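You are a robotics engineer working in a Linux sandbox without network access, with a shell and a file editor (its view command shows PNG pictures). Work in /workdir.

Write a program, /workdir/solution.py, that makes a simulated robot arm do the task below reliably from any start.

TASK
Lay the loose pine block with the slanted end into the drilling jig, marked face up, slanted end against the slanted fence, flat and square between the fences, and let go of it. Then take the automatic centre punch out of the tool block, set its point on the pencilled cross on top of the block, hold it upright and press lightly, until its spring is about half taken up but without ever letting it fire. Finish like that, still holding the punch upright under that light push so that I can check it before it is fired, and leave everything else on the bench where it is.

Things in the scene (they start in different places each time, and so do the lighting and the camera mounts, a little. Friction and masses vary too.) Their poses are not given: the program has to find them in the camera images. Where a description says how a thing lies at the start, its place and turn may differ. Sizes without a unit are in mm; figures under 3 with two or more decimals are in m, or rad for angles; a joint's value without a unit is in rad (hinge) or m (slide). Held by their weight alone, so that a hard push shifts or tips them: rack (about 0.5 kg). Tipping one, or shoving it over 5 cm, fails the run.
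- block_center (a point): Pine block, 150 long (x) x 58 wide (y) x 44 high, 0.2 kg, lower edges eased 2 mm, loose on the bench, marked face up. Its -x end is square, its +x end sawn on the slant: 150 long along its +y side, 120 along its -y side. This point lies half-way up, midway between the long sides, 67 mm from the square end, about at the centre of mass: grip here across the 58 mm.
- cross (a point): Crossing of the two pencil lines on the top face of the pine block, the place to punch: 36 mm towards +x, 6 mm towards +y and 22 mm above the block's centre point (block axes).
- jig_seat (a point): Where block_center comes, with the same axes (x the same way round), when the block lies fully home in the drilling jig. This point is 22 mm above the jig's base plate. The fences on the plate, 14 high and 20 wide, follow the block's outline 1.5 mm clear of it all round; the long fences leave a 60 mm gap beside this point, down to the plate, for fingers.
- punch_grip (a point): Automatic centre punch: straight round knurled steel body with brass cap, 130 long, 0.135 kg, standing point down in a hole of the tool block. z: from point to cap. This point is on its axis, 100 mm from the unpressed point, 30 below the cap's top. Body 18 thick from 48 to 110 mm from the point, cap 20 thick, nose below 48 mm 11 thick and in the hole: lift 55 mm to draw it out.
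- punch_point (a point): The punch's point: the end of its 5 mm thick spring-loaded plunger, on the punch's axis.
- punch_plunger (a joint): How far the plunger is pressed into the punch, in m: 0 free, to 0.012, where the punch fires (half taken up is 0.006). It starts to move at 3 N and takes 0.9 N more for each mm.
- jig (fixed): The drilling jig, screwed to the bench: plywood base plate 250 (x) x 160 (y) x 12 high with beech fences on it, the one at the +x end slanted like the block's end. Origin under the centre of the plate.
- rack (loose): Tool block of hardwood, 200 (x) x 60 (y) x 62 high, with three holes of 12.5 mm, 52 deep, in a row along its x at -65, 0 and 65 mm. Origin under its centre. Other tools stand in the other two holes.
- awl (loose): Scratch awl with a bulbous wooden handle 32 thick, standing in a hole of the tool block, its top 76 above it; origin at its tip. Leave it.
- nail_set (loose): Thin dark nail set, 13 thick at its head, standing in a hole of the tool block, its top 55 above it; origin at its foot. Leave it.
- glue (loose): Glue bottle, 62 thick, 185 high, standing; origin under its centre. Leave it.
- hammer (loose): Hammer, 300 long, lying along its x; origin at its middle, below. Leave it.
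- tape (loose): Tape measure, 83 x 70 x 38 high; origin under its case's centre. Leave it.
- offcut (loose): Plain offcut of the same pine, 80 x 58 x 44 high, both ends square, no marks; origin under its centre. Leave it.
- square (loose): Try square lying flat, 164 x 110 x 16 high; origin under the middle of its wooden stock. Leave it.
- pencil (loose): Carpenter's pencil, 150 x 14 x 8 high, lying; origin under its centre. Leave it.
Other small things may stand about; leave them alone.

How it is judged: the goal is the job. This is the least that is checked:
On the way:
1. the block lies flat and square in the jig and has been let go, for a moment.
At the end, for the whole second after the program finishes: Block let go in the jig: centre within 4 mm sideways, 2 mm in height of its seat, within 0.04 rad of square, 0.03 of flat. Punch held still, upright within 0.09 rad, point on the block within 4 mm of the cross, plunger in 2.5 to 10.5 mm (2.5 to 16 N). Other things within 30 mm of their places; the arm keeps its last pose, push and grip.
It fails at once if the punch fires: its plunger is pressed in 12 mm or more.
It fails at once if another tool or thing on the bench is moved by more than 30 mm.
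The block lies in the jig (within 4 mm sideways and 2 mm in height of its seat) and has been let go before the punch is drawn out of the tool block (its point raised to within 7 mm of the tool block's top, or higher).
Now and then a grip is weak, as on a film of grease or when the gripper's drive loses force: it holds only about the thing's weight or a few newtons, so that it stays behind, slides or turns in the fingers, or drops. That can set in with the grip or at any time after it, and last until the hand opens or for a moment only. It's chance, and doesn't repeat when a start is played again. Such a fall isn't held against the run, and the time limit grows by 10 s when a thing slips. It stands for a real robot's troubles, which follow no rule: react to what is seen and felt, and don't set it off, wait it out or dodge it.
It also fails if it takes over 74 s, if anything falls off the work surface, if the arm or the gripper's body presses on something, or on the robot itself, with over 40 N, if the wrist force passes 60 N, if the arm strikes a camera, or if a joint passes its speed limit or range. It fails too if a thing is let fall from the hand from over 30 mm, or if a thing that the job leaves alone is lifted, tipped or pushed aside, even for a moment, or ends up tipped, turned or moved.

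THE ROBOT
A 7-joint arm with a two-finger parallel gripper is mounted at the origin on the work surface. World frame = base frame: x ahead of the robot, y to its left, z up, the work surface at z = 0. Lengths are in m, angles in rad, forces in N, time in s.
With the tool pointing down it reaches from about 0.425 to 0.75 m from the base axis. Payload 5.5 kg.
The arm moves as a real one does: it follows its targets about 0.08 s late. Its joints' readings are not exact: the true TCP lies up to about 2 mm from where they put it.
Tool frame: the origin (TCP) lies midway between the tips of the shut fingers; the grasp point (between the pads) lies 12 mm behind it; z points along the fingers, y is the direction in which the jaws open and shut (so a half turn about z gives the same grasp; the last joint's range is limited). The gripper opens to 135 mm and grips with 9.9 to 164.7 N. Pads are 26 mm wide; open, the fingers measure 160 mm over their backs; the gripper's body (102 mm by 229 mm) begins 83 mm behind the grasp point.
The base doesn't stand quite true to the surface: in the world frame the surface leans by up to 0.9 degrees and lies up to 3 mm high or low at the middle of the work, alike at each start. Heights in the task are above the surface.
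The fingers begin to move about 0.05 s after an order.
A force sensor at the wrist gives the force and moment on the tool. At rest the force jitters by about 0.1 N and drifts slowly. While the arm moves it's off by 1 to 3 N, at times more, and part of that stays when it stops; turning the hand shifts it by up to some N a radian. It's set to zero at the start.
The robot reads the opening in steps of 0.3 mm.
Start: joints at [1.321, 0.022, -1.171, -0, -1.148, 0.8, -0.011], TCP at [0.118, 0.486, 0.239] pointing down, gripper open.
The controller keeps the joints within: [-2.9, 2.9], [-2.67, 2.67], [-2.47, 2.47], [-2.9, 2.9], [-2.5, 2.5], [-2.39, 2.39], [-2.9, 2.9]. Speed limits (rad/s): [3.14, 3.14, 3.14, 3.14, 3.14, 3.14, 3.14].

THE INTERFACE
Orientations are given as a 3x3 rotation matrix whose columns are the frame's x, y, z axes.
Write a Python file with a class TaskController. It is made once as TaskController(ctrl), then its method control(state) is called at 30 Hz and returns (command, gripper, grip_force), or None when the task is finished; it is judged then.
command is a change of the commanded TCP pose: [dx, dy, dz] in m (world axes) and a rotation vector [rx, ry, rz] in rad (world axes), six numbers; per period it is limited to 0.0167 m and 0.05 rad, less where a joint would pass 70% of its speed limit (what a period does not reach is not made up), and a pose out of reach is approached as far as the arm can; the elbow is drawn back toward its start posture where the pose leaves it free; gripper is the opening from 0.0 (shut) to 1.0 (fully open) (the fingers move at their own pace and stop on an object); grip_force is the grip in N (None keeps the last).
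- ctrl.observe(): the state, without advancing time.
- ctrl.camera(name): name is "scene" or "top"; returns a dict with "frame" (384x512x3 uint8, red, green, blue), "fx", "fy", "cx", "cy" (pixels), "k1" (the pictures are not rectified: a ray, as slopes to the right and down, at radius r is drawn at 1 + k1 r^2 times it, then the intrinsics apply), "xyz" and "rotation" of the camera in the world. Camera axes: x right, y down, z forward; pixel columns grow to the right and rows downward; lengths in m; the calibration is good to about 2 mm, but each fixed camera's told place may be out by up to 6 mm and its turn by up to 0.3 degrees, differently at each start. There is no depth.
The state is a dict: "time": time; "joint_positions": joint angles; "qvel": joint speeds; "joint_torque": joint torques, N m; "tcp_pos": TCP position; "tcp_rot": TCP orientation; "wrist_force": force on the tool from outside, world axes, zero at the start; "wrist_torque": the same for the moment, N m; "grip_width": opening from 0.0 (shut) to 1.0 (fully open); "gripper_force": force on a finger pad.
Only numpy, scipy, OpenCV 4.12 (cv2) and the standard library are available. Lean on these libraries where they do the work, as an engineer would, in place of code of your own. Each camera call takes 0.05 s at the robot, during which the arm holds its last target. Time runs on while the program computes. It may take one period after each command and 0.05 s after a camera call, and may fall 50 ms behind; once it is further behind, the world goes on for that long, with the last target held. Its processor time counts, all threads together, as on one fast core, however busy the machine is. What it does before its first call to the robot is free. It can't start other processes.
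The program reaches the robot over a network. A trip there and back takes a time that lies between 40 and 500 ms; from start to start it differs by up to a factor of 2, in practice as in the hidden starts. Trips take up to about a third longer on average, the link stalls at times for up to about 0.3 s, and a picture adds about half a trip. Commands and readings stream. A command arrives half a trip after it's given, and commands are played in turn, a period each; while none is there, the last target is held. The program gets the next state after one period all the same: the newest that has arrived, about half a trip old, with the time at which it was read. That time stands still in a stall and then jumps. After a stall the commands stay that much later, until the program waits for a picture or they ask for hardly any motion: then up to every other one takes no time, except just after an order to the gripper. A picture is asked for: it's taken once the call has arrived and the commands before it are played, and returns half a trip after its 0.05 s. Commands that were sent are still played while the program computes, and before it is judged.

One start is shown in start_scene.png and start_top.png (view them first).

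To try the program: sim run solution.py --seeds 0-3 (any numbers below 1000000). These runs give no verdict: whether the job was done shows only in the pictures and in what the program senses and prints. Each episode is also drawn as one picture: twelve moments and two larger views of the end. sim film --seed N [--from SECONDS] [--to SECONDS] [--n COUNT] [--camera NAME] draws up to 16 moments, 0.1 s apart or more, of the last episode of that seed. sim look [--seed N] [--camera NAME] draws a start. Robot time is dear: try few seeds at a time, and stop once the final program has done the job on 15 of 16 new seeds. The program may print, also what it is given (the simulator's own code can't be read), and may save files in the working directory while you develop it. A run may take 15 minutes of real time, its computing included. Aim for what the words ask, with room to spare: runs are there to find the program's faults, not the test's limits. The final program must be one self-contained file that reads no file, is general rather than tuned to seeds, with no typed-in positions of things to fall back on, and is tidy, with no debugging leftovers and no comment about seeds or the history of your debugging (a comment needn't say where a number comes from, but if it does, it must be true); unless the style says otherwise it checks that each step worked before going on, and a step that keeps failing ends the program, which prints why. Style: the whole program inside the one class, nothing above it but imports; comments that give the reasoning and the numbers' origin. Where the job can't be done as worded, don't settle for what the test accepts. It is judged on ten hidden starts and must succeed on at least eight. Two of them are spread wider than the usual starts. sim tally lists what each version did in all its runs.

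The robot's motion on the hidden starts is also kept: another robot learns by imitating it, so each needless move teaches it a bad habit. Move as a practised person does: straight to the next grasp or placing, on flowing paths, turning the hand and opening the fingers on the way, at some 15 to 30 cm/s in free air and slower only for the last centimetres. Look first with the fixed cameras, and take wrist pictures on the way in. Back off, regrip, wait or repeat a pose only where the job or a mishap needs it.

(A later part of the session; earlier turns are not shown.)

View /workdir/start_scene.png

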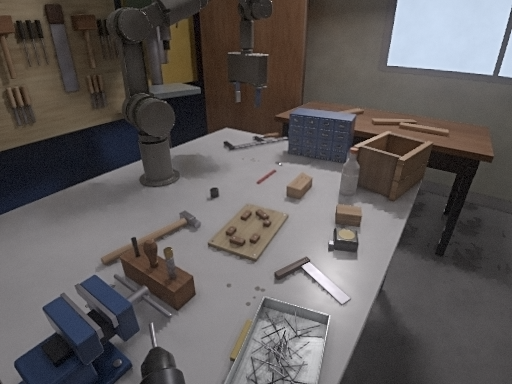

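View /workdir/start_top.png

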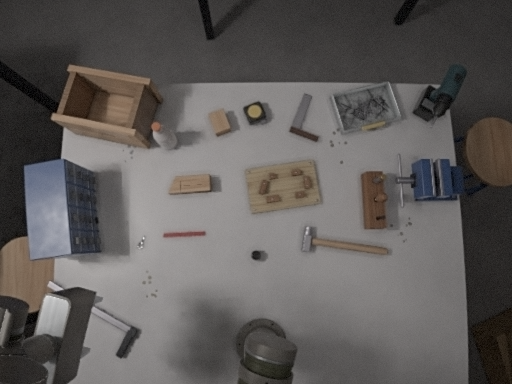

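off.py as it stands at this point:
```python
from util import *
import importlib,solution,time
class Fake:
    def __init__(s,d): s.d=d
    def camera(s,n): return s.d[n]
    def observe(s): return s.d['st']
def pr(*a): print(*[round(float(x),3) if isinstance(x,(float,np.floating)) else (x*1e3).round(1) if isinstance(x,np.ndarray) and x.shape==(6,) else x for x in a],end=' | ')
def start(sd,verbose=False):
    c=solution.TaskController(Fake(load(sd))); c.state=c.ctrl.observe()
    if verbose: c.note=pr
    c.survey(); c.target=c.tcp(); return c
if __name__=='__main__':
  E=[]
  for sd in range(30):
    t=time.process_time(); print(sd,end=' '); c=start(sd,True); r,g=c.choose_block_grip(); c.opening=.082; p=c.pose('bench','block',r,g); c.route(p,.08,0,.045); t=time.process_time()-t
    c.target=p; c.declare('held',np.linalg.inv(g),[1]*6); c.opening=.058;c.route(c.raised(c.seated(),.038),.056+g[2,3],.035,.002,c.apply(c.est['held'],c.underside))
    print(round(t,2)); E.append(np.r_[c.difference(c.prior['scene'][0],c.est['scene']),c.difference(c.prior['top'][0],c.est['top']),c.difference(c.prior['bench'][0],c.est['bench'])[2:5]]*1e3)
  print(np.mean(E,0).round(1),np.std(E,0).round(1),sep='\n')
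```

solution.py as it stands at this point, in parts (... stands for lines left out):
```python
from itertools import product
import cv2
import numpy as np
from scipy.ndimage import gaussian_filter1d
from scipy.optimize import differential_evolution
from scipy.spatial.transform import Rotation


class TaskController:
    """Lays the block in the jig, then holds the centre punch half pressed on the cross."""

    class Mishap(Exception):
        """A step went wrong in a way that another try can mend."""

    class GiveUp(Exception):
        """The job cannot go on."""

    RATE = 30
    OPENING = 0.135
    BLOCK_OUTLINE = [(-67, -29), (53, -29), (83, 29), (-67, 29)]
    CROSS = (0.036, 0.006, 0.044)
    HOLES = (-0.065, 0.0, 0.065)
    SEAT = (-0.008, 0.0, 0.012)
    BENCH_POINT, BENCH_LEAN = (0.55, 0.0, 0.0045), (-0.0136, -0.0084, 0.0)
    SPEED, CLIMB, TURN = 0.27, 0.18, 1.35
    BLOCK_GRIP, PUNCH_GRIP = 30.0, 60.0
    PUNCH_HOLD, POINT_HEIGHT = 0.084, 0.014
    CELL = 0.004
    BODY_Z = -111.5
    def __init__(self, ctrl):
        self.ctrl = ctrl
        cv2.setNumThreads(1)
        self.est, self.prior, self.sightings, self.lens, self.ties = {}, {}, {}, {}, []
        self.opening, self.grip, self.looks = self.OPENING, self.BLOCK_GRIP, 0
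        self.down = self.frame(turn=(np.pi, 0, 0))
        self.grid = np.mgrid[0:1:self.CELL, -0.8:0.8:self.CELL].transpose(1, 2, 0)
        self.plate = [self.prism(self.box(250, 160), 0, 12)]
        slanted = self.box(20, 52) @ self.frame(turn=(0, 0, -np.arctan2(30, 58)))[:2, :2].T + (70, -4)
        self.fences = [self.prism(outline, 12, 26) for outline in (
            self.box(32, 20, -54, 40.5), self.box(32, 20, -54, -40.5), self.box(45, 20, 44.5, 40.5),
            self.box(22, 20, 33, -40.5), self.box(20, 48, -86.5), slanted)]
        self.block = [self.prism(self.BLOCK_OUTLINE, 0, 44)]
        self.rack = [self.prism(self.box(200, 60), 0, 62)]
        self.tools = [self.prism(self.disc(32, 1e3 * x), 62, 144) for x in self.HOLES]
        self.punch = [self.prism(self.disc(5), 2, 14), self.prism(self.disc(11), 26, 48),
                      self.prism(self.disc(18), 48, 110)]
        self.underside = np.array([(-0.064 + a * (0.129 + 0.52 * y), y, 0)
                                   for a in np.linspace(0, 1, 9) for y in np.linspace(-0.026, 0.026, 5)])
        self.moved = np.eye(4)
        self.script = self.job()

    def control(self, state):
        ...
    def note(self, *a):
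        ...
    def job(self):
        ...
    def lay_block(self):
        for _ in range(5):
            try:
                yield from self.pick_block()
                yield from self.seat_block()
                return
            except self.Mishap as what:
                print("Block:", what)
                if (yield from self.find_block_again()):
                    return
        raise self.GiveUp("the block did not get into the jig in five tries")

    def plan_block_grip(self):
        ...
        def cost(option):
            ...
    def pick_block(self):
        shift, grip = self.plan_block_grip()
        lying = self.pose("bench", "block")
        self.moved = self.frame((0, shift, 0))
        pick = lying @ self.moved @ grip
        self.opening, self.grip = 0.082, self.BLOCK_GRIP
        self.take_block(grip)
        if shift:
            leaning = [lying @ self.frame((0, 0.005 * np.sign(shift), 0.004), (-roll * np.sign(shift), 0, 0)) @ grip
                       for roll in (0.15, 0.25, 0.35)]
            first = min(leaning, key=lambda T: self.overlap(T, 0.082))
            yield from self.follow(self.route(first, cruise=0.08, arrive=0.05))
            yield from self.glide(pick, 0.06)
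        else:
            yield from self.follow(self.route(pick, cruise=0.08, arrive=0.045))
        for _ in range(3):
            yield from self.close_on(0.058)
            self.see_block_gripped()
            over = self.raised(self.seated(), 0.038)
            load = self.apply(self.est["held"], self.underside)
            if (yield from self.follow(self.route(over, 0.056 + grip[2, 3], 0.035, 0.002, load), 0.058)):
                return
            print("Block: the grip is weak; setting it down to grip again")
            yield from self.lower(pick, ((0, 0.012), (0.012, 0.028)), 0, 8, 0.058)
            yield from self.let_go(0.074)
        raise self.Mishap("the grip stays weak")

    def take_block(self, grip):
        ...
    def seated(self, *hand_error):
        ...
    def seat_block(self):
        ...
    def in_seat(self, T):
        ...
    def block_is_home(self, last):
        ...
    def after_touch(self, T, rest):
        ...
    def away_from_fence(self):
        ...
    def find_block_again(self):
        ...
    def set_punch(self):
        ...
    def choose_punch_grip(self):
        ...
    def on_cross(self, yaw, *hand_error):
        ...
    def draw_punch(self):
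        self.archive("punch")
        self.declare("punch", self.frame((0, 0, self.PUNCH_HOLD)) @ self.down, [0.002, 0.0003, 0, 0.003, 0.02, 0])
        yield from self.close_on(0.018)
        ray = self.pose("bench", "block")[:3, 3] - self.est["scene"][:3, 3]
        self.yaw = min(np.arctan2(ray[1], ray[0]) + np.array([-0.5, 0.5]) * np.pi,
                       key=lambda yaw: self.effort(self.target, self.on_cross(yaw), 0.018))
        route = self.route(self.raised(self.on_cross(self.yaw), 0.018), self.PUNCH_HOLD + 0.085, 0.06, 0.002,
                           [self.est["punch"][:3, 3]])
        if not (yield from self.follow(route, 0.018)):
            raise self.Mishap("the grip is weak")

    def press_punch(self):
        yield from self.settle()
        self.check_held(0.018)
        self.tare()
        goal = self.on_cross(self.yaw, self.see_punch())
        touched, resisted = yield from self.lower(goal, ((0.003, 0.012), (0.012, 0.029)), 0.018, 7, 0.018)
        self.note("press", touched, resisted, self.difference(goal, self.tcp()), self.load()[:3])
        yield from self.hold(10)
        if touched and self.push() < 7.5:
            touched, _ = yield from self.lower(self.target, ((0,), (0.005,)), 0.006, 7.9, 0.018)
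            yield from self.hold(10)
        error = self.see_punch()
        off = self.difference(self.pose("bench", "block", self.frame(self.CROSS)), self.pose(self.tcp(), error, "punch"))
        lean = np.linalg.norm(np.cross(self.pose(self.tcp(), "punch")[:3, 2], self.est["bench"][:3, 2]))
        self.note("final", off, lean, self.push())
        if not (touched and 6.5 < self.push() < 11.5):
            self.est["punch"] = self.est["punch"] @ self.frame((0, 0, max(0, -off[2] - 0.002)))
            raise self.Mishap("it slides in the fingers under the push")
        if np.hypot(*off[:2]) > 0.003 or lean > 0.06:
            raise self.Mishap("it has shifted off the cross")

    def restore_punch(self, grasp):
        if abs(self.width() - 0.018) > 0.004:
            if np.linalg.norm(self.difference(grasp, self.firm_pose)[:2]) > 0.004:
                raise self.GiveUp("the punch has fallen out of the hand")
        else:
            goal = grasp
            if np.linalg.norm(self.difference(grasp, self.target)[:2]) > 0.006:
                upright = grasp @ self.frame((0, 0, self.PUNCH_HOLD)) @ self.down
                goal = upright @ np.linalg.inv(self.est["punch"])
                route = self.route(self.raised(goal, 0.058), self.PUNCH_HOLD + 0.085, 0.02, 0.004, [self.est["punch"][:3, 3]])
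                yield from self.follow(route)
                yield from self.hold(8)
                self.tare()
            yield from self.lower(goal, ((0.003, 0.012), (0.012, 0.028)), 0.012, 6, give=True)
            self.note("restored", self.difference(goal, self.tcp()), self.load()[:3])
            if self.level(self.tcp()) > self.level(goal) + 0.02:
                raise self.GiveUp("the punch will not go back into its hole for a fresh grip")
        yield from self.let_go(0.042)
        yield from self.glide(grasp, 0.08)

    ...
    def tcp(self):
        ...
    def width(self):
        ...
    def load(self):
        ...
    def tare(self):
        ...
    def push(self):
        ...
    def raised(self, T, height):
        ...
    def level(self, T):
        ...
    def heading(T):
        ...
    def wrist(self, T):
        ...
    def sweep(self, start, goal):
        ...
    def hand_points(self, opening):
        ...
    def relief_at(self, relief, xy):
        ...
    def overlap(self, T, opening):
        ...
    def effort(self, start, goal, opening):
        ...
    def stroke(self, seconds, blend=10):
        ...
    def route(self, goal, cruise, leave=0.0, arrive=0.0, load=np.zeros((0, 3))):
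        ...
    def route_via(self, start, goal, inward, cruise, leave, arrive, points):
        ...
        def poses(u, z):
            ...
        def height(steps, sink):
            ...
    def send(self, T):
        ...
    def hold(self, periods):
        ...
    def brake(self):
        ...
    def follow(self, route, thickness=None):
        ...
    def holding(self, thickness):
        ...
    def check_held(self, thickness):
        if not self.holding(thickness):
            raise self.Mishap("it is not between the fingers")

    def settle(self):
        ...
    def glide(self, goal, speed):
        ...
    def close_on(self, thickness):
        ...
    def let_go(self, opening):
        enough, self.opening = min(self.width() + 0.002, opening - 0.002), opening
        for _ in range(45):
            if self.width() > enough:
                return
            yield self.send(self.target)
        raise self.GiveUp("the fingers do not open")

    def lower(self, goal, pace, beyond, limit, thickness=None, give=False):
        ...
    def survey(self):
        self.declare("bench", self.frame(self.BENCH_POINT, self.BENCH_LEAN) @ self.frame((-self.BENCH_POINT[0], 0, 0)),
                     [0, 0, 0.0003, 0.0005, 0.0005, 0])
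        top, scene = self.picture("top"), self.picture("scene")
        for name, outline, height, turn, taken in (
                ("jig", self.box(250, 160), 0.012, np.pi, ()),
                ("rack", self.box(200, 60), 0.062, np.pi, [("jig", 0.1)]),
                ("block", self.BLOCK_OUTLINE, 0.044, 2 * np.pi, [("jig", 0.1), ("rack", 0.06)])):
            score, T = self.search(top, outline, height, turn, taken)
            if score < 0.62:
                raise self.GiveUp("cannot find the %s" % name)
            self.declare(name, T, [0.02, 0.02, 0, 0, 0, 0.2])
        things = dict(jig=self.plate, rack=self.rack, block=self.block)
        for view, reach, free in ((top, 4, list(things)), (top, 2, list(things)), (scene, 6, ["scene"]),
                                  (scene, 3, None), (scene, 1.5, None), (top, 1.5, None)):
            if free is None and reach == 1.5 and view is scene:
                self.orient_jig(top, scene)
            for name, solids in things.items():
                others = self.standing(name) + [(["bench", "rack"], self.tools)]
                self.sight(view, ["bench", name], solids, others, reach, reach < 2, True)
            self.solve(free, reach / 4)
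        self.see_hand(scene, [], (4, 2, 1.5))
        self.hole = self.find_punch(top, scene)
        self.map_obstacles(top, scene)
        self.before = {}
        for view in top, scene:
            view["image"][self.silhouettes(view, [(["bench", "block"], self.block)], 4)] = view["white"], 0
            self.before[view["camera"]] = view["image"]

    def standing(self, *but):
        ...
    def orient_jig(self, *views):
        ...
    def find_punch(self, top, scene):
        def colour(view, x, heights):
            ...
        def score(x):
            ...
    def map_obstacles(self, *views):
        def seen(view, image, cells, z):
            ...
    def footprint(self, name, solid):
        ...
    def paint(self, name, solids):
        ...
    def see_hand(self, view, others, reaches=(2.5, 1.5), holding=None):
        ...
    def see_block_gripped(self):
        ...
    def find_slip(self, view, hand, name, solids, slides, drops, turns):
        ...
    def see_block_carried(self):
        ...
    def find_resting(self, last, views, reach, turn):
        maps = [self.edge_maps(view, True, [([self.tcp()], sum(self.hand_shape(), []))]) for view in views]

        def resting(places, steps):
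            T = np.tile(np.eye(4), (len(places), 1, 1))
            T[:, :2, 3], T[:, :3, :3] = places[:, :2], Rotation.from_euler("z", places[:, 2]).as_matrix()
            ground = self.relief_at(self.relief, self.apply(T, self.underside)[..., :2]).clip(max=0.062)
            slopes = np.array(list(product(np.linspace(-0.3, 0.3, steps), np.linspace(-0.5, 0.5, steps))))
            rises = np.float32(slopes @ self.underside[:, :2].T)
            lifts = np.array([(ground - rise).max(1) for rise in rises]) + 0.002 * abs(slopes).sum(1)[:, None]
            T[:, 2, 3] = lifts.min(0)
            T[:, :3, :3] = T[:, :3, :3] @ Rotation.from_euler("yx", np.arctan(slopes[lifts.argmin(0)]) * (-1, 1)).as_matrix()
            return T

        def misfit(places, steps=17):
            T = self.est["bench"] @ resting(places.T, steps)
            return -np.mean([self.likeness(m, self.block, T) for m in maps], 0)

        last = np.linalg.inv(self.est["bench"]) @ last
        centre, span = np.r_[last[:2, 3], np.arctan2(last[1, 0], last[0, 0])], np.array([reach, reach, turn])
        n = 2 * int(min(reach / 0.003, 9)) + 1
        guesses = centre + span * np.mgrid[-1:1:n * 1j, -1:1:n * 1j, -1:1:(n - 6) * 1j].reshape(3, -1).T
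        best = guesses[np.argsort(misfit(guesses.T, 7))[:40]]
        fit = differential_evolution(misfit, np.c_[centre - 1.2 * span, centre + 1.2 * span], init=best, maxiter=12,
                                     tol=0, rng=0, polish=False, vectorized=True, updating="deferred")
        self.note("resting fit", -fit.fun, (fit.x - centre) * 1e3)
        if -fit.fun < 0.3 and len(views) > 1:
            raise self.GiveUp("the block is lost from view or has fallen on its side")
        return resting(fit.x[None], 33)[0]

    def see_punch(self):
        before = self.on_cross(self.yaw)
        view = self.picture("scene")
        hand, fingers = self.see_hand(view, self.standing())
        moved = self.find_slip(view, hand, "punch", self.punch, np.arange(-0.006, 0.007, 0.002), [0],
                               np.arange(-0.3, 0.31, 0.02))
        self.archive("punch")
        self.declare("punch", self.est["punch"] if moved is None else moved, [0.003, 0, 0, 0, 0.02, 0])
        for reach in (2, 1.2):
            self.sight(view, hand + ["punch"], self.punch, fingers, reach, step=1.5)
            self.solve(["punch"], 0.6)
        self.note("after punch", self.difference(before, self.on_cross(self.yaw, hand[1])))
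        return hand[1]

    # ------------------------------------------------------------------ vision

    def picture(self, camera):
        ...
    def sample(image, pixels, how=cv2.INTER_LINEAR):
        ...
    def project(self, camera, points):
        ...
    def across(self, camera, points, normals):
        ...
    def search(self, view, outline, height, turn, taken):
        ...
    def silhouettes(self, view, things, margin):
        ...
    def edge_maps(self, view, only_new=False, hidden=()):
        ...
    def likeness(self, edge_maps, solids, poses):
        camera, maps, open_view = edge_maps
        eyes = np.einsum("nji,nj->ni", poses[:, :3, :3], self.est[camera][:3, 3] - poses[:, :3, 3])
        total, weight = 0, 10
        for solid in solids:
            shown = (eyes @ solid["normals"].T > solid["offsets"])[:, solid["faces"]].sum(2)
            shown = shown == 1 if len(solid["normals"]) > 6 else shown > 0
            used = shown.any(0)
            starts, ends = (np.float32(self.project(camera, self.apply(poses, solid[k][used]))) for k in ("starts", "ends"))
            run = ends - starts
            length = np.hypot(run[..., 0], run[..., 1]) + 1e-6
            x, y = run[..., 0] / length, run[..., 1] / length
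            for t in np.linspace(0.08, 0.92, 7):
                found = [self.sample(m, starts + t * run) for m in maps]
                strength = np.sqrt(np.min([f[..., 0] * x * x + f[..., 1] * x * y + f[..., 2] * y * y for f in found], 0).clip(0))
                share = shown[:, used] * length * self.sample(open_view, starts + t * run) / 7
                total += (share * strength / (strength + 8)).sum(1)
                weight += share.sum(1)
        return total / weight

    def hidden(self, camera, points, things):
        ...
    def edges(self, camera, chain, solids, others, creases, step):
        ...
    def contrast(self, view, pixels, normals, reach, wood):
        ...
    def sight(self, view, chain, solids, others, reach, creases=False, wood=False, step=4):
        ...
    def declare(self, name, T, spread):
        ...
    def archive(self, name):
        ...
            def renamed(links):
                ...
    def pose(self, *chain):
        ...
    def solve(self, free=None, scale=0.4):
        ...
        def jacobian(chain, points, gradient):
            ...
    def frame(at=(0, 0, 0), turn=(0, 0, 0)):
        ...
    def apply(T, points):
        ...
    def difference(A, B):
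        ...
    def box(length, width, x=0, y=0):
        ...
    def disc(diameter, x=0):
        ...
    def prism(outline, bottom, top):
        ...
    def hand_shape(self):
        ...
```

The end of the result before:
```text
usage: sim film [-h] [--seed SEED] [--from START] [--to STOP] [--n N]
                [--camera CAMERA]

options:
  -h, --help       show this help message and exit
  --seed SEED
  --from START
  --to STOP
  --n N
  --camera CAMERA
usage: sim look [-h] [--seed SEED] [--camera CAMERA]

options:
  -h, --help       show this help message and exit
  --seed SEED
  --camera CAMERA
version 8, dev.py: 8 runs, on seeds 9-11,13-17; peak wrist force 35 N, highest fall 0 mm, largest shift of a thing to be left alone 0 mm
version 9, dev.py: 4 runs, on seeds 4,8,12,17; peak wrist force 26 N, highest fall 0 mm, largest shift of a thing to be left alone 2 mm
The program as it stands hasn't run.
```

```bash
cd /workdir && python3 - <<'E'
s=open('/workdir/solution.py').read()
s=s.replace("""        self.punch = [self.prism(self.disc(5), 2, 14), self.prism(self.disc(11), 26, 48),
                      self.prism(self.disc(18), 48, 110)]""","""        self.punch = [self.prism(self.disc(5), 7, 22), self.prism(self.disc(11), 28, 48),
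                      self.prism(self.disc(18), 48, 110)]""")
s=s.replace("""            self.sight(view, hand + ["punch"], self.punch, fingers, reach, step=1.5)
            self.solve(["punch"], 0.6)
""","""            self.sight(view, hand + ["punch"], self.punch, fingers, reach, step=1.5)
            self.solve(["punch"], 0.6)
        others = fingers + [(hand + ["punch"], self.punch), (["bench", "jig"], self.fences)] + self.standing("block")
        b0 = self.est["block"]
        sup = self.sight(view, ["bench", "block"], self.block, others, 1.2, creases=True)
        self.solve(scale=0.3)
        print('blk', round(sup,2), (self.difference(b0, self.est["block"])*1e3).round(1)[[0,1,5]], end=' ')
""")
open('/workdir/solution.py','w').write(s)
E
python3 rep2.py h8 h12 h4 h17
```

View /tmp/a.png

```text
blk 0.77 [-0.3 -0.2  1.6] blk 0.86 [ 0.1 -0.  -0.4] h8 | tip x -1.1 tilt -7 n 14 off [ 2.5  0.6 19. ] | tip x -0.1 tilt -9 n 13 off [ 1.1 -0.2 -6.5]
blk 0.86 [ 0.4 -0.3  1.9] blk 0.86 [-0.1 -0.  -1.9] h12 | tip x -0.8 tilt -3 n 14 off [ 0.   0.2 20.6] | tip x -1.3 tilt -2 n 14 off [ 1.1 -0.9 -6.9]
blk 0.77 [ 0.5 -0.4 -0.5] blk 0.95 [0.  0.1 0.9] h4 | tip x 0.4 tilt -8 n 17 off [ 0.4  2.3 18.8] | tip x 0.7 tilt -7 n 16 off [-1.2  0.7 -7.5]
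blk 0.77 [-0.6  0.1  0.4] blk 0.8 [-0.4  0.  -0.3] h17 | tip x 3.1 tilt 2 n 18 off [-2.4  3.  19.8] | tip x 3.0 tilt 2 n 18 off [ 1.9 -1.  -5.9]
blk 0.8 [ 0.3  0.  -0.1] blk 0.8 [-0.1 -0.  -0.5] h17 | tip x 3.0 tilt -0 n 18 off [-0.1  3.5 19.3] | tip x 3.1 tilt -1 n 18 off [ 1.6 -0.7 -9.5]
blk 0.8 [ 0. -0.  0.] blk 0.8 [ 0.  -0.1 -0.3] h17 | tip x 3.3 tilt -1 n 18 off [-0.2  3.7 19.3] | tip x 3.2 tilt -4 n 18 off [  1.7  -1.  -10. ]
blk 0.85 [ 0.   0.  -0.6] blk 0.84 [0. 0. 0.] h17 | tip x 3.1 tilt 8 n 18 off [-2.3  3.8 18.9] | tip x 2.9 tilt 2 n 18 off [ 1.9 -0.8 -8.2]
```

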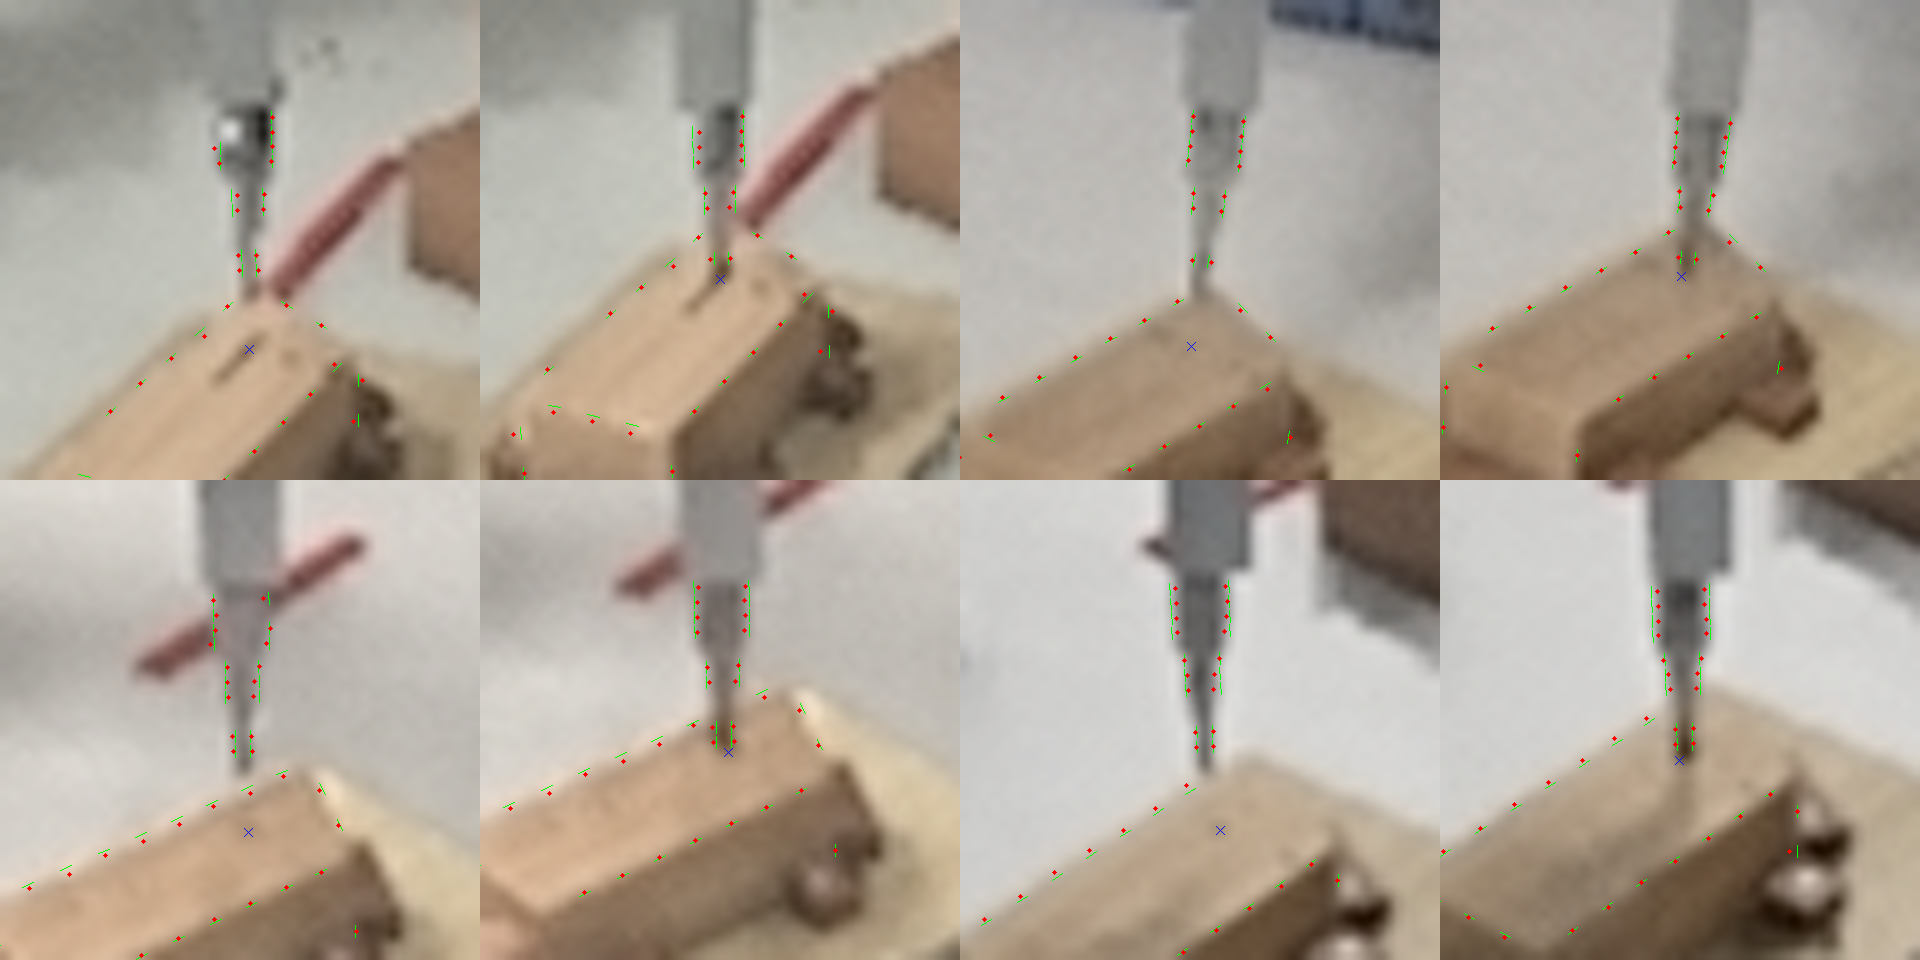

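```bash
cd /workdir && cat > t11.py <<'E'
from off import *
for sd in range(30):
    t=time.process_time(); c=start(sd); sh,g=c.plan_block_grip(); B=c.pose('bench','block'); p=B@c.frame((0,sh,0))@g; h=c.pose('bench','jig',c.frame(c.SEAT))@g
    R=c.pose('bench','rack',c.frame((c.hole,0,0))); J=c.pose('bench','jig')
    c.target=h; c.paint('block',c.block); gp=c.choose_punch_grip()
    yaw=lambda T: np.arctan2(T[1,0],T[0,0])
    print(sd,'shift %.2f h %.3f'%(sh,g[2,3]),'wrist %.2f %.2f %.2f'%(c.wrist(p),c.wrist(h),c.wrist(gp)),'r %.3f %.3f %.3f'%tuple(np.hypot(*T[:2,3]) for T in (p,h,R)),'yaw blk %.2f jig %.2f'%(yaw(B),yaw(J)),'ovl %.3f %.3f %.3f'%(c.overlap(p,.082),c.overlap(h,.078),c.overlap(gp,.042)),B[:2,3].round(2),J[:2,3].round(2),R[:2,3].round(2),round(time.process_time()-t,2))
E
python3 t11.py
```

```text
0 shift 0.00 h 0.016 wrist -1.50 1.68 1.32 r 0.666 0.555 0.669 yaw blk -1.15 jig 1.28 ovl 0.030 0.000 0.000 [0.59 0.31] [ 0.55 -0.1 ] [ 0.56 -0.37] 0.65
1 shift 0.00 h 0.016 wrist -1.85 -1.90 -2.15 r 0.511 0.678 0.557 yaw blk 2.23 jig 1.84 ovl 0.040 0.000 0.000 [0.47 0.19] [ 0.67 -0.04] [ 0.49 -0.26] 0.72
2 shift 0.00 h 0.016 wrist 1.41 -1.63 -1.98 r 0.652 0.476 0.666 yaw blk -0.87 jig 1.33 ovl 0.040 0.000 0.000 [0.56 0.34] [ 0.46 -0.14] [ 0.51 -0.43] 0.69
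3 shift 0.00 h 0.016 wrist -2.24 -1.63 -1.85 r 0.527 0.643 0.674 yaw blk 2.72 jig 1.62 ovl 0.040 0.000 0.000 [0.47 0.24] [0.64 0.01] [ 0.6 -0.3] 0.66
4 shift -0.02 h 0.016 wrist -0.27 -1.38 -1.75 r 0.685 0.500 0.579 yaw blk 0.97 jig 1.32 ovl 0.040 0.000 0.000 [0.51 0.45] [ 0.5  -0.03] [ 0.53 -0.24] 0.67
5 shift 0.00 h 0.016 wrist -1.53 -1.35 -0.55 r 0.604 0.630 0.559 yaw blk 0.99 jig 1.44 ovl 0.040 0.000 0.000 [ 0.52 -0.31] [0.63 0.06] [0.35 0.43] 0.7
6 shift 0.00 h 0.016 wrist -1.65 -1.52 -0.91 r 0.602 0.547 0.622 yaw blk 0.94 jig 1.50 ovl 0.040 0.000 0.000 [ 0.46 -0.39] [ 0.55 -0.  ] [0.52 0.35] 0.71
7 shift 0.00 h 0.016 wrist -1.17 1.84 0.89 r 0.691 0.591 0.620 yaw blk -1.48 jig 1.40 ovl 0.040 0.000 0.000 [0.61 0.32] [0.59 0.07] [ 0.49 -0.38] 0.73
8 shift 0.05 h 0.016 wrist -0.42 -1.72 -1.51 r 0.666 0.450 0.541 yaw blk -0.20 jig 1.74 ovl 0.040 0.000 0.000 [ 0.53 -0.44] [0.45 0.02] [0.49 0.24] 0.7
9 shift 0.00 h 0.016 wrist 0.36 1.39 2.16 r 0.530 0.620 0.588 yaw blk 2.28 jig 1.74 ovl 0.030 0.000 0.000 [ 0.47 -0.25] [ 0.62 -0.  ] [0.44 0.39] 0.67
10 shift 0.00 h 0.016 wrist -0.98 -1.27 -1.83 r 0.686 0.670 0.604 yaw blk 1.57 jig 1.36 ovl 0.040 0.000 0.000 [0.57 0.38] [0.67 0.06] [ 0.52 -0.3 ] 0.65
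11 shift 0.00 h 0.016 wrist 0.28 -1.12 -0.51 r 0.599 0.428 0.576 yaw blk -1.02 jig 1.29 ovl 0.030 0.000 0.000 [ 0.44 -0.41] [0.42 0.08] [0.4  0.41] 0.66
12 shift 0.05 h 0.016 wrist 0.48 1.99 0.89 r 0.665 0.652 0.561 yaw blk -2.94 jig 1.38 ovl 0.040 0.000 0.000 [0.51 0.47] [0.64 0.15] [ 0.41 -0.38] 0.63
13 shift 0.00 h 0.016 wrist 0.03 -1.25 -1.95 r 0.586 0.702 0.477 yaw blk 0.41 jig 1.43 ovl 0.040 0.000 0.000 [0.53 0.25] [0.69 0.13] [ 0.41 -0.24] 0.61
14 shift 0.00 h 0.016 wrist -1.82 -1.65 -1.14 r 0.624 0.476 0.565 yaw blk 1.17 jig 1.79 ovl 0.020 0.000 0.000 [ 0.5  -0.38] [0.47 0.07] [0.46 0.33] 0.63
15 shift 0.00 h 0.016 wrist -1.13 -1.15 -0.53 r 0.667 0.637 0.550 yaw blk 0.70 jig 1.30 ovl 0.040 0.000 0.000 [ 0.61 -0.27] [0.63 0.1 ] [0.41 0.37] 0.58
16 shift 0.00 h 0.016 wrist 0.59 -1.53 -1.87 r 0.583 0.495 0.645 yaw blk -0.10 jig 1.48 ovl 0.040 0.000 0.000 [0.51 0.27] [ 0.5  -0.02] [ 0.58 -0.28] 0.62
17 shift 0.00 h 0.016 wrist 0.32 -1.70 -1.20 r 0.550 0.530 0.568 yaw blk -1.14 jig 1.49 ovl 0.040 0.000 0.000 [ 0.37 -0.4 ] [ 0.52 -0.1 ] [0.54 0.18] 0.61
18 shift 0.00 h 0.016 wrist -0.43 1.85 2.28 r 0.709 0.603 0.705 yaw blk -3.05 jig 1.32 ovl 0.040 0.000 0.000 [ 0.67 -0.23] [0.6  0.03] [0.62 0.34] 0.61
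19 shift 0.00 h 0.016 wrist -2.47 2.07 2.72 r 0.587 0.596 0.498 yaw blk -1.48 jig 1.31 ovl 0.040 0.000 0.000 [ 0.41 -0.42] [0.58 0.15] [0.32 0.38] 0.62
20 shift 0.00 h 0.016 wrist -1.80 -1.42 -0.72 r 0.574 0.521 0.640 yaw blk 1.09 jig 1.58 ovl 0.040 0.000 0.000 [ 0.44 -0.37] [0.51 0.09] [0.44 0.46] 0.63
21 shift 0.00 h 0.016 wrist -0.98 1.90 2.38 r 0.554 0.594 0.639 yaw blk -2.84 jig 1.32 ovl 0.040 0.000 0.000 [ 0.43 -0.34] [0.59 0.05] [0.54 0.35] 0.64
22 shift 0.00 h 0.016 wrist -2.27 -1.66 -0.92 r 0.626 0.574 0.467 yaw blk 1.73 jig 1.66 ovl 0.040 0.000 0.000 [ 0.54 -0.32] [0.57 0.01] [0.36 0.3 ] 0.64
23 shift 0.00 h 0.016 wrist -0.05 -1.40 -1.82 r 0.563 0.644 0.685 yaw blk 0.56 jig 1.34 ovl 0.040 0.000 0.000 [0.49 0.27] [ 0.65 -0.03] [ 0.61 -0.32] 0.65
24 shift 0.00 h 0.016 wrist -1.58 -1.46 -2.00 r 0.566 0.491 0.602 yaw blk 2.15 jig 1.58 ovl 0.020 0.000 0.000 [0.48 0.3 ] [0.49 0.06] [ 0.54 -0.26] 0.64
25 shift 0.00 h 0.016 wrist -0.21 -1.70 -2.15 r 0.485 0.650 0.560 yaw blk 0.87 jig 1.49 ovl 0.030 0.000 0.000 [0.38 0.29] [ 0.64 -0.13] [ 0.44 -0.34] 0.63
26 shift 0.00 h 0.016 wrist 0.10 1.53 2.30 r 0.587 0.563 0.586 yaw blk 2.53 jig 1.70 ovl 0.040 0.000 0.000 [ 0.51 -0.28] [0.56 0.05] [0.42 0.41] 0.64
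27 shift 0.00 h 0.016 wrist -0.36 -1.46 -1.92 r 0.628 0.472 0.702 yaw blk 0.88 jig 1.46 ovl 0.020 0.000 0.000 [0.54 0.31] [0.47 0.01] [ 0.63 -0.32] 0.66
28 shift 0.00 h 0.016 wrist -1.58 -1.07 -1.76 r 0.595 0.689 0.625 yaw blk 2.07 jig 1.29 ovl 0.040 0.000 0.000 [0.53 0.28] [0.68 0.16] [ 0.56 -0.27] 0.67
29 shift 0.00 h 0.016 wrist 1.57 -1.56 -2.03 r 0.540 0.436 0.426 yaw blk -0.92 jig 1.43 ovl 0.030 0.000 0.000 [0.43 0.33] [ 0.43 -0.05] [ 0.34 -0.25] 0.66
```

```bash
cd /workdir && cp solution.py v3.py && cat > solution.py <<'E'
from itertools import product

import cv2
import numpy as np
from scipy.ndimage import gaussian_filter1d
from scipy.optimize import differential_evolution
from scipy.spatial.transform import Rotation


class TaskController:
    """Lays the block in the jig, then holds the centre punch half pressed on the cross.

    The job is one generator that yields a command per period. All it knows of the scene is a set
    of named 4x4 frames (self.est); a thing's pose is a chain of them, such as bench * jig. The fences
    leave 1.5 mm, but the cameras are placed only to 6 mm, so the edges of the things and of the hand
    itself are measured in every picture, and all frames, the cameras' included, are fitted to them
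    together. That puts the things into the frame in which the arm reads its own position. The last
    millimetres of height are felt with the wrist sensor.

    Lengths are in m, except for the outlines and heights that solids are built from, which are in mm.
    """

    class Mishap(Exception):
        """A step went wrong in a way that another try can mend."""

    class GiveUp(Exception):
        """The job cannot go on."""

    # From the task's description. The block's frame lies under its centre point, on its underside.
    RATE, OPENING = 30, 0.135
    BLOCK_OUTLINE = [(-67, -29), (53, -29), (83, 29), (-67, 29)]
    BLOCK_WIDTH, PUNCH_WIDTH = 0.058, 0.018
    CROSS = (0.036, 0.006, 0.044)
    HOLES = (-0.065, 0.0, 0.065)

    # The block's 150 mm are centred on the jig's plate, which puts its centre point 75 - 67 mm to -x.
    SEAT = (-0.008, 0.0, 0.012)
    # The base stands alike at each start, so the surface's height and lean were measured once, by
    # touching it with the fingertips.
    BENCH_HEIGHT, BENCH_LEAN = 0.0091, (-0.0136, -0.0084, 0.0)
    # The punch rests on its shoulder, 48 mm from the point, on the 62 mm tool block. With the TCP 84 mm
    # from the point the pads end just under the thicker cap, which catches on them if the grip weakens.
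    POINT_HEIGHT, PUNCH_HOLD = 0.014, 0.084
    # The block weighs 2 N and may give a little in the fingers as the fences guide it; the punch must
    # not creep under a push of 8.4 N (3 N + 6 mm * 0.9 N/mm).
    BLOCK_GRIP, PUNCH_GRIP = 30.0, 60.0
    # Openings: 12 mm to spare on each side of the block and of the punch's body.
    BLOCK_GAP, PUNCH_GAP = 0.082, 0.042
    # Speeds in free air: across, up or down, and turning (90 % of the limit of 0.05 rad a period).
    SPEED, CLIMB, TURN = 0.27, 0.18, 1.35
    # Cell size of the maps of the bench; about a pixel of the top camera.
    CELL = 0.004

    def __init__(self, ctrl):
        self.ctrl = ctrl
        cv2.setNumThreads(1)
        self.est, self.prior, self.sightings, self.ties = {}, {}, {}, []
        self.lens, self.background, self.looks = {}, {}, 0
        self.opening, self.grip = self.OPENING, self.BLOCK_GRIP
        self.down = self.frame(turn=(np.pi, 0, 0))
        self.grid = np.mgrid[0:1:self.CELL, -0.8:0.8:self.CELL].transpose(1, 2, 0)

        # Each thing is a list of convex solids. The fences' lengths were read from pictures of the jig.
        self.plate = [self.prism(self.box(250, 160), 0, 12)]
        slanted = self.box(20, 52) @ self.frame(turn=(0, 0, -np.arctan2(30, 58)))[:2, :2].T + (70, -4)
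        self.fences = [self.prism(outline, 12, 26) for outline in (
            self.box(32, 20, -54, 40.5), self.box(32, 20, -54, -40.5), self.box(45, 20, 44.5, 40.5),
            self.box(22, 20, 33, -40.5), self.box(20, 48, -86.5), slanted)]
        self.block = [self.prism(self.BLOCK_OUTLINE, 0, 44)]
        self.rack = [self.prism(self.box(200, 60), 0, 62)]
        # Room for any tool in each hole: as thick as the awl and as tall as the punch.
        self.tools = [self.prism(self.disc(32, 1e3 * x), 62, 144) for x in self.HOLES]
        # Plunger, nose and body, without the tapers between them and the end that is pressed in.
        self.punch = [self.prism(self.disc(5), 7, 22), self.prism(self.disc(11), 28, 48),
                      self.prism(self.disc(18), 48, 110)]
        # Points that cover the block's underside, 3 mm in from its outline.
        self.underside = np.array([(-0.064 + a * (0.129 + 0.52 * y), y, 0)
                                   for a in np.linspace(0, 1, 9) for y in np.linspace(-0.026, 0.026, 5)])
        self.script = self.job()

    def control(self, state):
        self.state = state
        try:
            return next(self.script), self.opening / self.OPENING, self.grip
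        except StopIteration:
            return None
        except self.GiveUp as why:
            print("Stopped:", why)
            return None

    def job(self):
        self.survey()
        yield from self.lay_block()
        yield from self.set_punch()

    # ---------------------------------------------------------------------------------------- the block

    def lay_block(self):
        for _ in range(5):
            try:
                yield from self.pick_block()
                yield from self.seat_block()
                return
            except self.Mishap as what:
                print("Block:", what)
                if (yield from self.find_block_again()):
                    return
        raise self.GiveUp("the block did not get into the jig in five tries")

    def seat(self):
        return self.pose("bench", "jig", self.frame(self.SEAT))

    def seating(self, *hand_error):
        """The TCP pose at which the block, as it lies in the fingers, is in its seat."""
        return self.seat() @ np.linalg.inv(self.pose(*hand_error, "held", "slip"))

    def plan_block_grip(self):
        """Returns how far to slide the block sideways first (mostly 0) and the TCP pose on the block.

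        The lowest grip is best: it puts the pads above the centre of mass with 28 mm of wood to slide
        on. Of the two half turns, the one with less turning on the way there and to the jig is taken.
        """
        lying = self.pose("bench", "block")

        def grip(height, flip):
            return self.frame((0, 0, height), (0, 0, flip)) @ self.down

        def cost(option):
            shift, height, flip = option
            pick, place = lying @ self.frame((0, shift, 0)) @ grip(height, flip), self.seat() @ grip(height, flip)
            return (self.effort(self.target, pick, self.BLOCK_GAP) + self.effort(pick, place, self.BLOCK_GAP)
                    + 100 * (height - 0.016) + (2 + 20 * abs(shift) if shift else 0))

        shifts = (0, -0.02, 0.02, -0.035, 0.035, -0.05, 0.05) if self.level(lying) < 0.002 else (0,)
        shift, height, flip = min(product(shifts, (0.016, 0.022, 0.028), (0, np.pi)), key=cost)
        return shift, grip(height, flip)

    def pick_block(self):
        """Grips the block and carries it to just above the jig."""
        shift, grip = self.plan_block_grip()
        lying, slide = self.pose("bench", "block"), self.frame((0, shift, 0))
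        pick = lying @ slide @ grip
        self.opening, self.grip = self.BLOCK_GAP, self.BLOCK_GRIP
        if shift:
            # Something tall is in the way of the gripper's wide body. The hand comes down leaning away
            # from it and straightens as it draws the block clear: a leaning grip would cock the block.
            side = np.sign(shift)
            leaning = [lying @ self.frame((0, 0.005 * side, 0.004), (-roll * side, 0, 0)) @ grip
                       for roll in (0.15, 0.25, 0.35)]
            first = min(leaning, key=lambda T: self.overlap(T, self.BLOCK_GAP))
            yield from self.follow(self.route(first, cruise=0.08, arrive=0.05))
            yield from self.glide(pick, 0.06)
        else:
            yield from self.follow(self.route(pick, cruise=0.08, arrive=0.045))
        for _ in range(3):
            # "held" is the block in the fingers as gripped, "slip" what it moves there afterwards.
            # The jaws centre it and square it; along them and in pitch it may lie as it likes.
            self.declare("held", np.linalg.inv(grip), [0.01, 0.0002, 0.005, 0.003, 0.02, 0.003])
            self.declare("slip", np.eye(4), [0] * 6)
            yield from self.close_on(self.BLOCK_WIDTH)
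            self.see_block_gripped(slide)
            # The underside travels 56 mm up, over the 44 mm offcut and all lower things, and stops
            # 24 mm above the fences, which leaves room for a block that has slipped.
            route = self.route(self.raised(self.seating(), 0.038), cruise=0.056 + grip[2, 3], leave=0.035,
                               arrive=0.002, load=self.apply(self.est["held"], self.underside))
            if (yield from self.follow(route, self.BLOCK_WIDTH)):
                return
            print("Block: the grip is weak; setting it down to grip again")
            yield from self.lower(pick, ((0, 0.012), (0.012, 0.028)), 0, 8, self.BLOCK_WIDTH)
            yield from self.let_go(self.BLOCK_GAP)
            yield from self.glide(pick, 0.08)
        raise self.Mishap("the grip stays weak")

    def seat_block(self):
        """Corrects the aim by a picture, lowers the block between the fences and lets go."""
        yield from self.settle()
        self.check_held(self.BLOCK_WIDTH)
        error = self.see_block_carried()
        self.tare()
        goal = self.seating(error)
        pace = (0.002, 0.006, 0.018, 0.032), (0.006, 0.014, 0.014, 0.09)
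        for _ in range(4):
            touched, resisted = yield from self.lower(goal, pace, 0.006, 8, self.BLOCK_WIDTH, give=True)
            height = self.level(self.tcp()) - self.level(goal)
            if not (touched and 0.009 < height < 0.018):
                break
            print("Block: it has landed on a fence (14 mm high); shifting it")
            goal = self.frame(self.away_from_fence()) @ self.raised(self.tcp(), -height)
            yield from self.glide(self.raised(goal, height + 0.006), 0.03)
        self.check_held(self.BLOCK_WIDTH)
        last = self.pose(self.tcp(), error, "held", "slip")
        yield from self.let_go(self.BLOCK_GAP)
        # It is home if it stopped at the plate's height and did not slide in the fingers on the way.
        if not (touched and abs(height) < 0.004 and resisted < 0.005):
            raise self.Mishap("it did not come down cleanly on the plate")
        self.block_is_home(last)

    def away_from_fence(self):
        """A step away from the side or end on which the block bears, as told by the wrist moment.

        The step is 2.5 mm: well within the 3.5 mm that clearance and eased edges forgive each way.
        The sensor's place, 0.25 m behind the TCP, was worked out from moments under known contacts.
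        """
        block, load = self.pose(self.tcp(), "held", "slip"), self.load()
        sensor = self.apply(self.tcp(), (0, 0, -0.25))
        moment = (load[3:] - np.cross(block[:3, 3] - sensor, load[:3])) @ block[:3, :3]
        contact = np.array([-moment[1], moment[0]]) / (load[:3] @ block[:3, 2])
        return block[:3, :2] @ (-0.0025 * np.sign(contact) * (abs(contact) > (0.035, 0.012)))

    def block_is_home(self, measured):
        """Takes the block to lie between its seat and its measured pose: the fences allow only 1.5 mm."""
        off = self.difference(self.seat(), measured)
        print("Block: in the jig, measured %.1f mm from its seat" % (1e3 * np.hypot(*off[:2])))
        shift = off[:2].clip(-0.0025, 0.0025) * (0.5, 0.7)
        self.declare("block", self.pose("jig", self.frame(self.SEAT), self.frame((*shift, 0))),
                     [0.001, 0.0006, 0, 0, 0, 0.005])

    def find_block_again(self):
        """Looks for the block around where it was last held. Returns whether it lies in its seat."""
        last = self.pose(self.firm_pose, "held", "slip")
        yield from self.let_go(self.BLOCK_GAP)
        views = [self.picture("scene")]
        found, score = self.find_resting(last, views)
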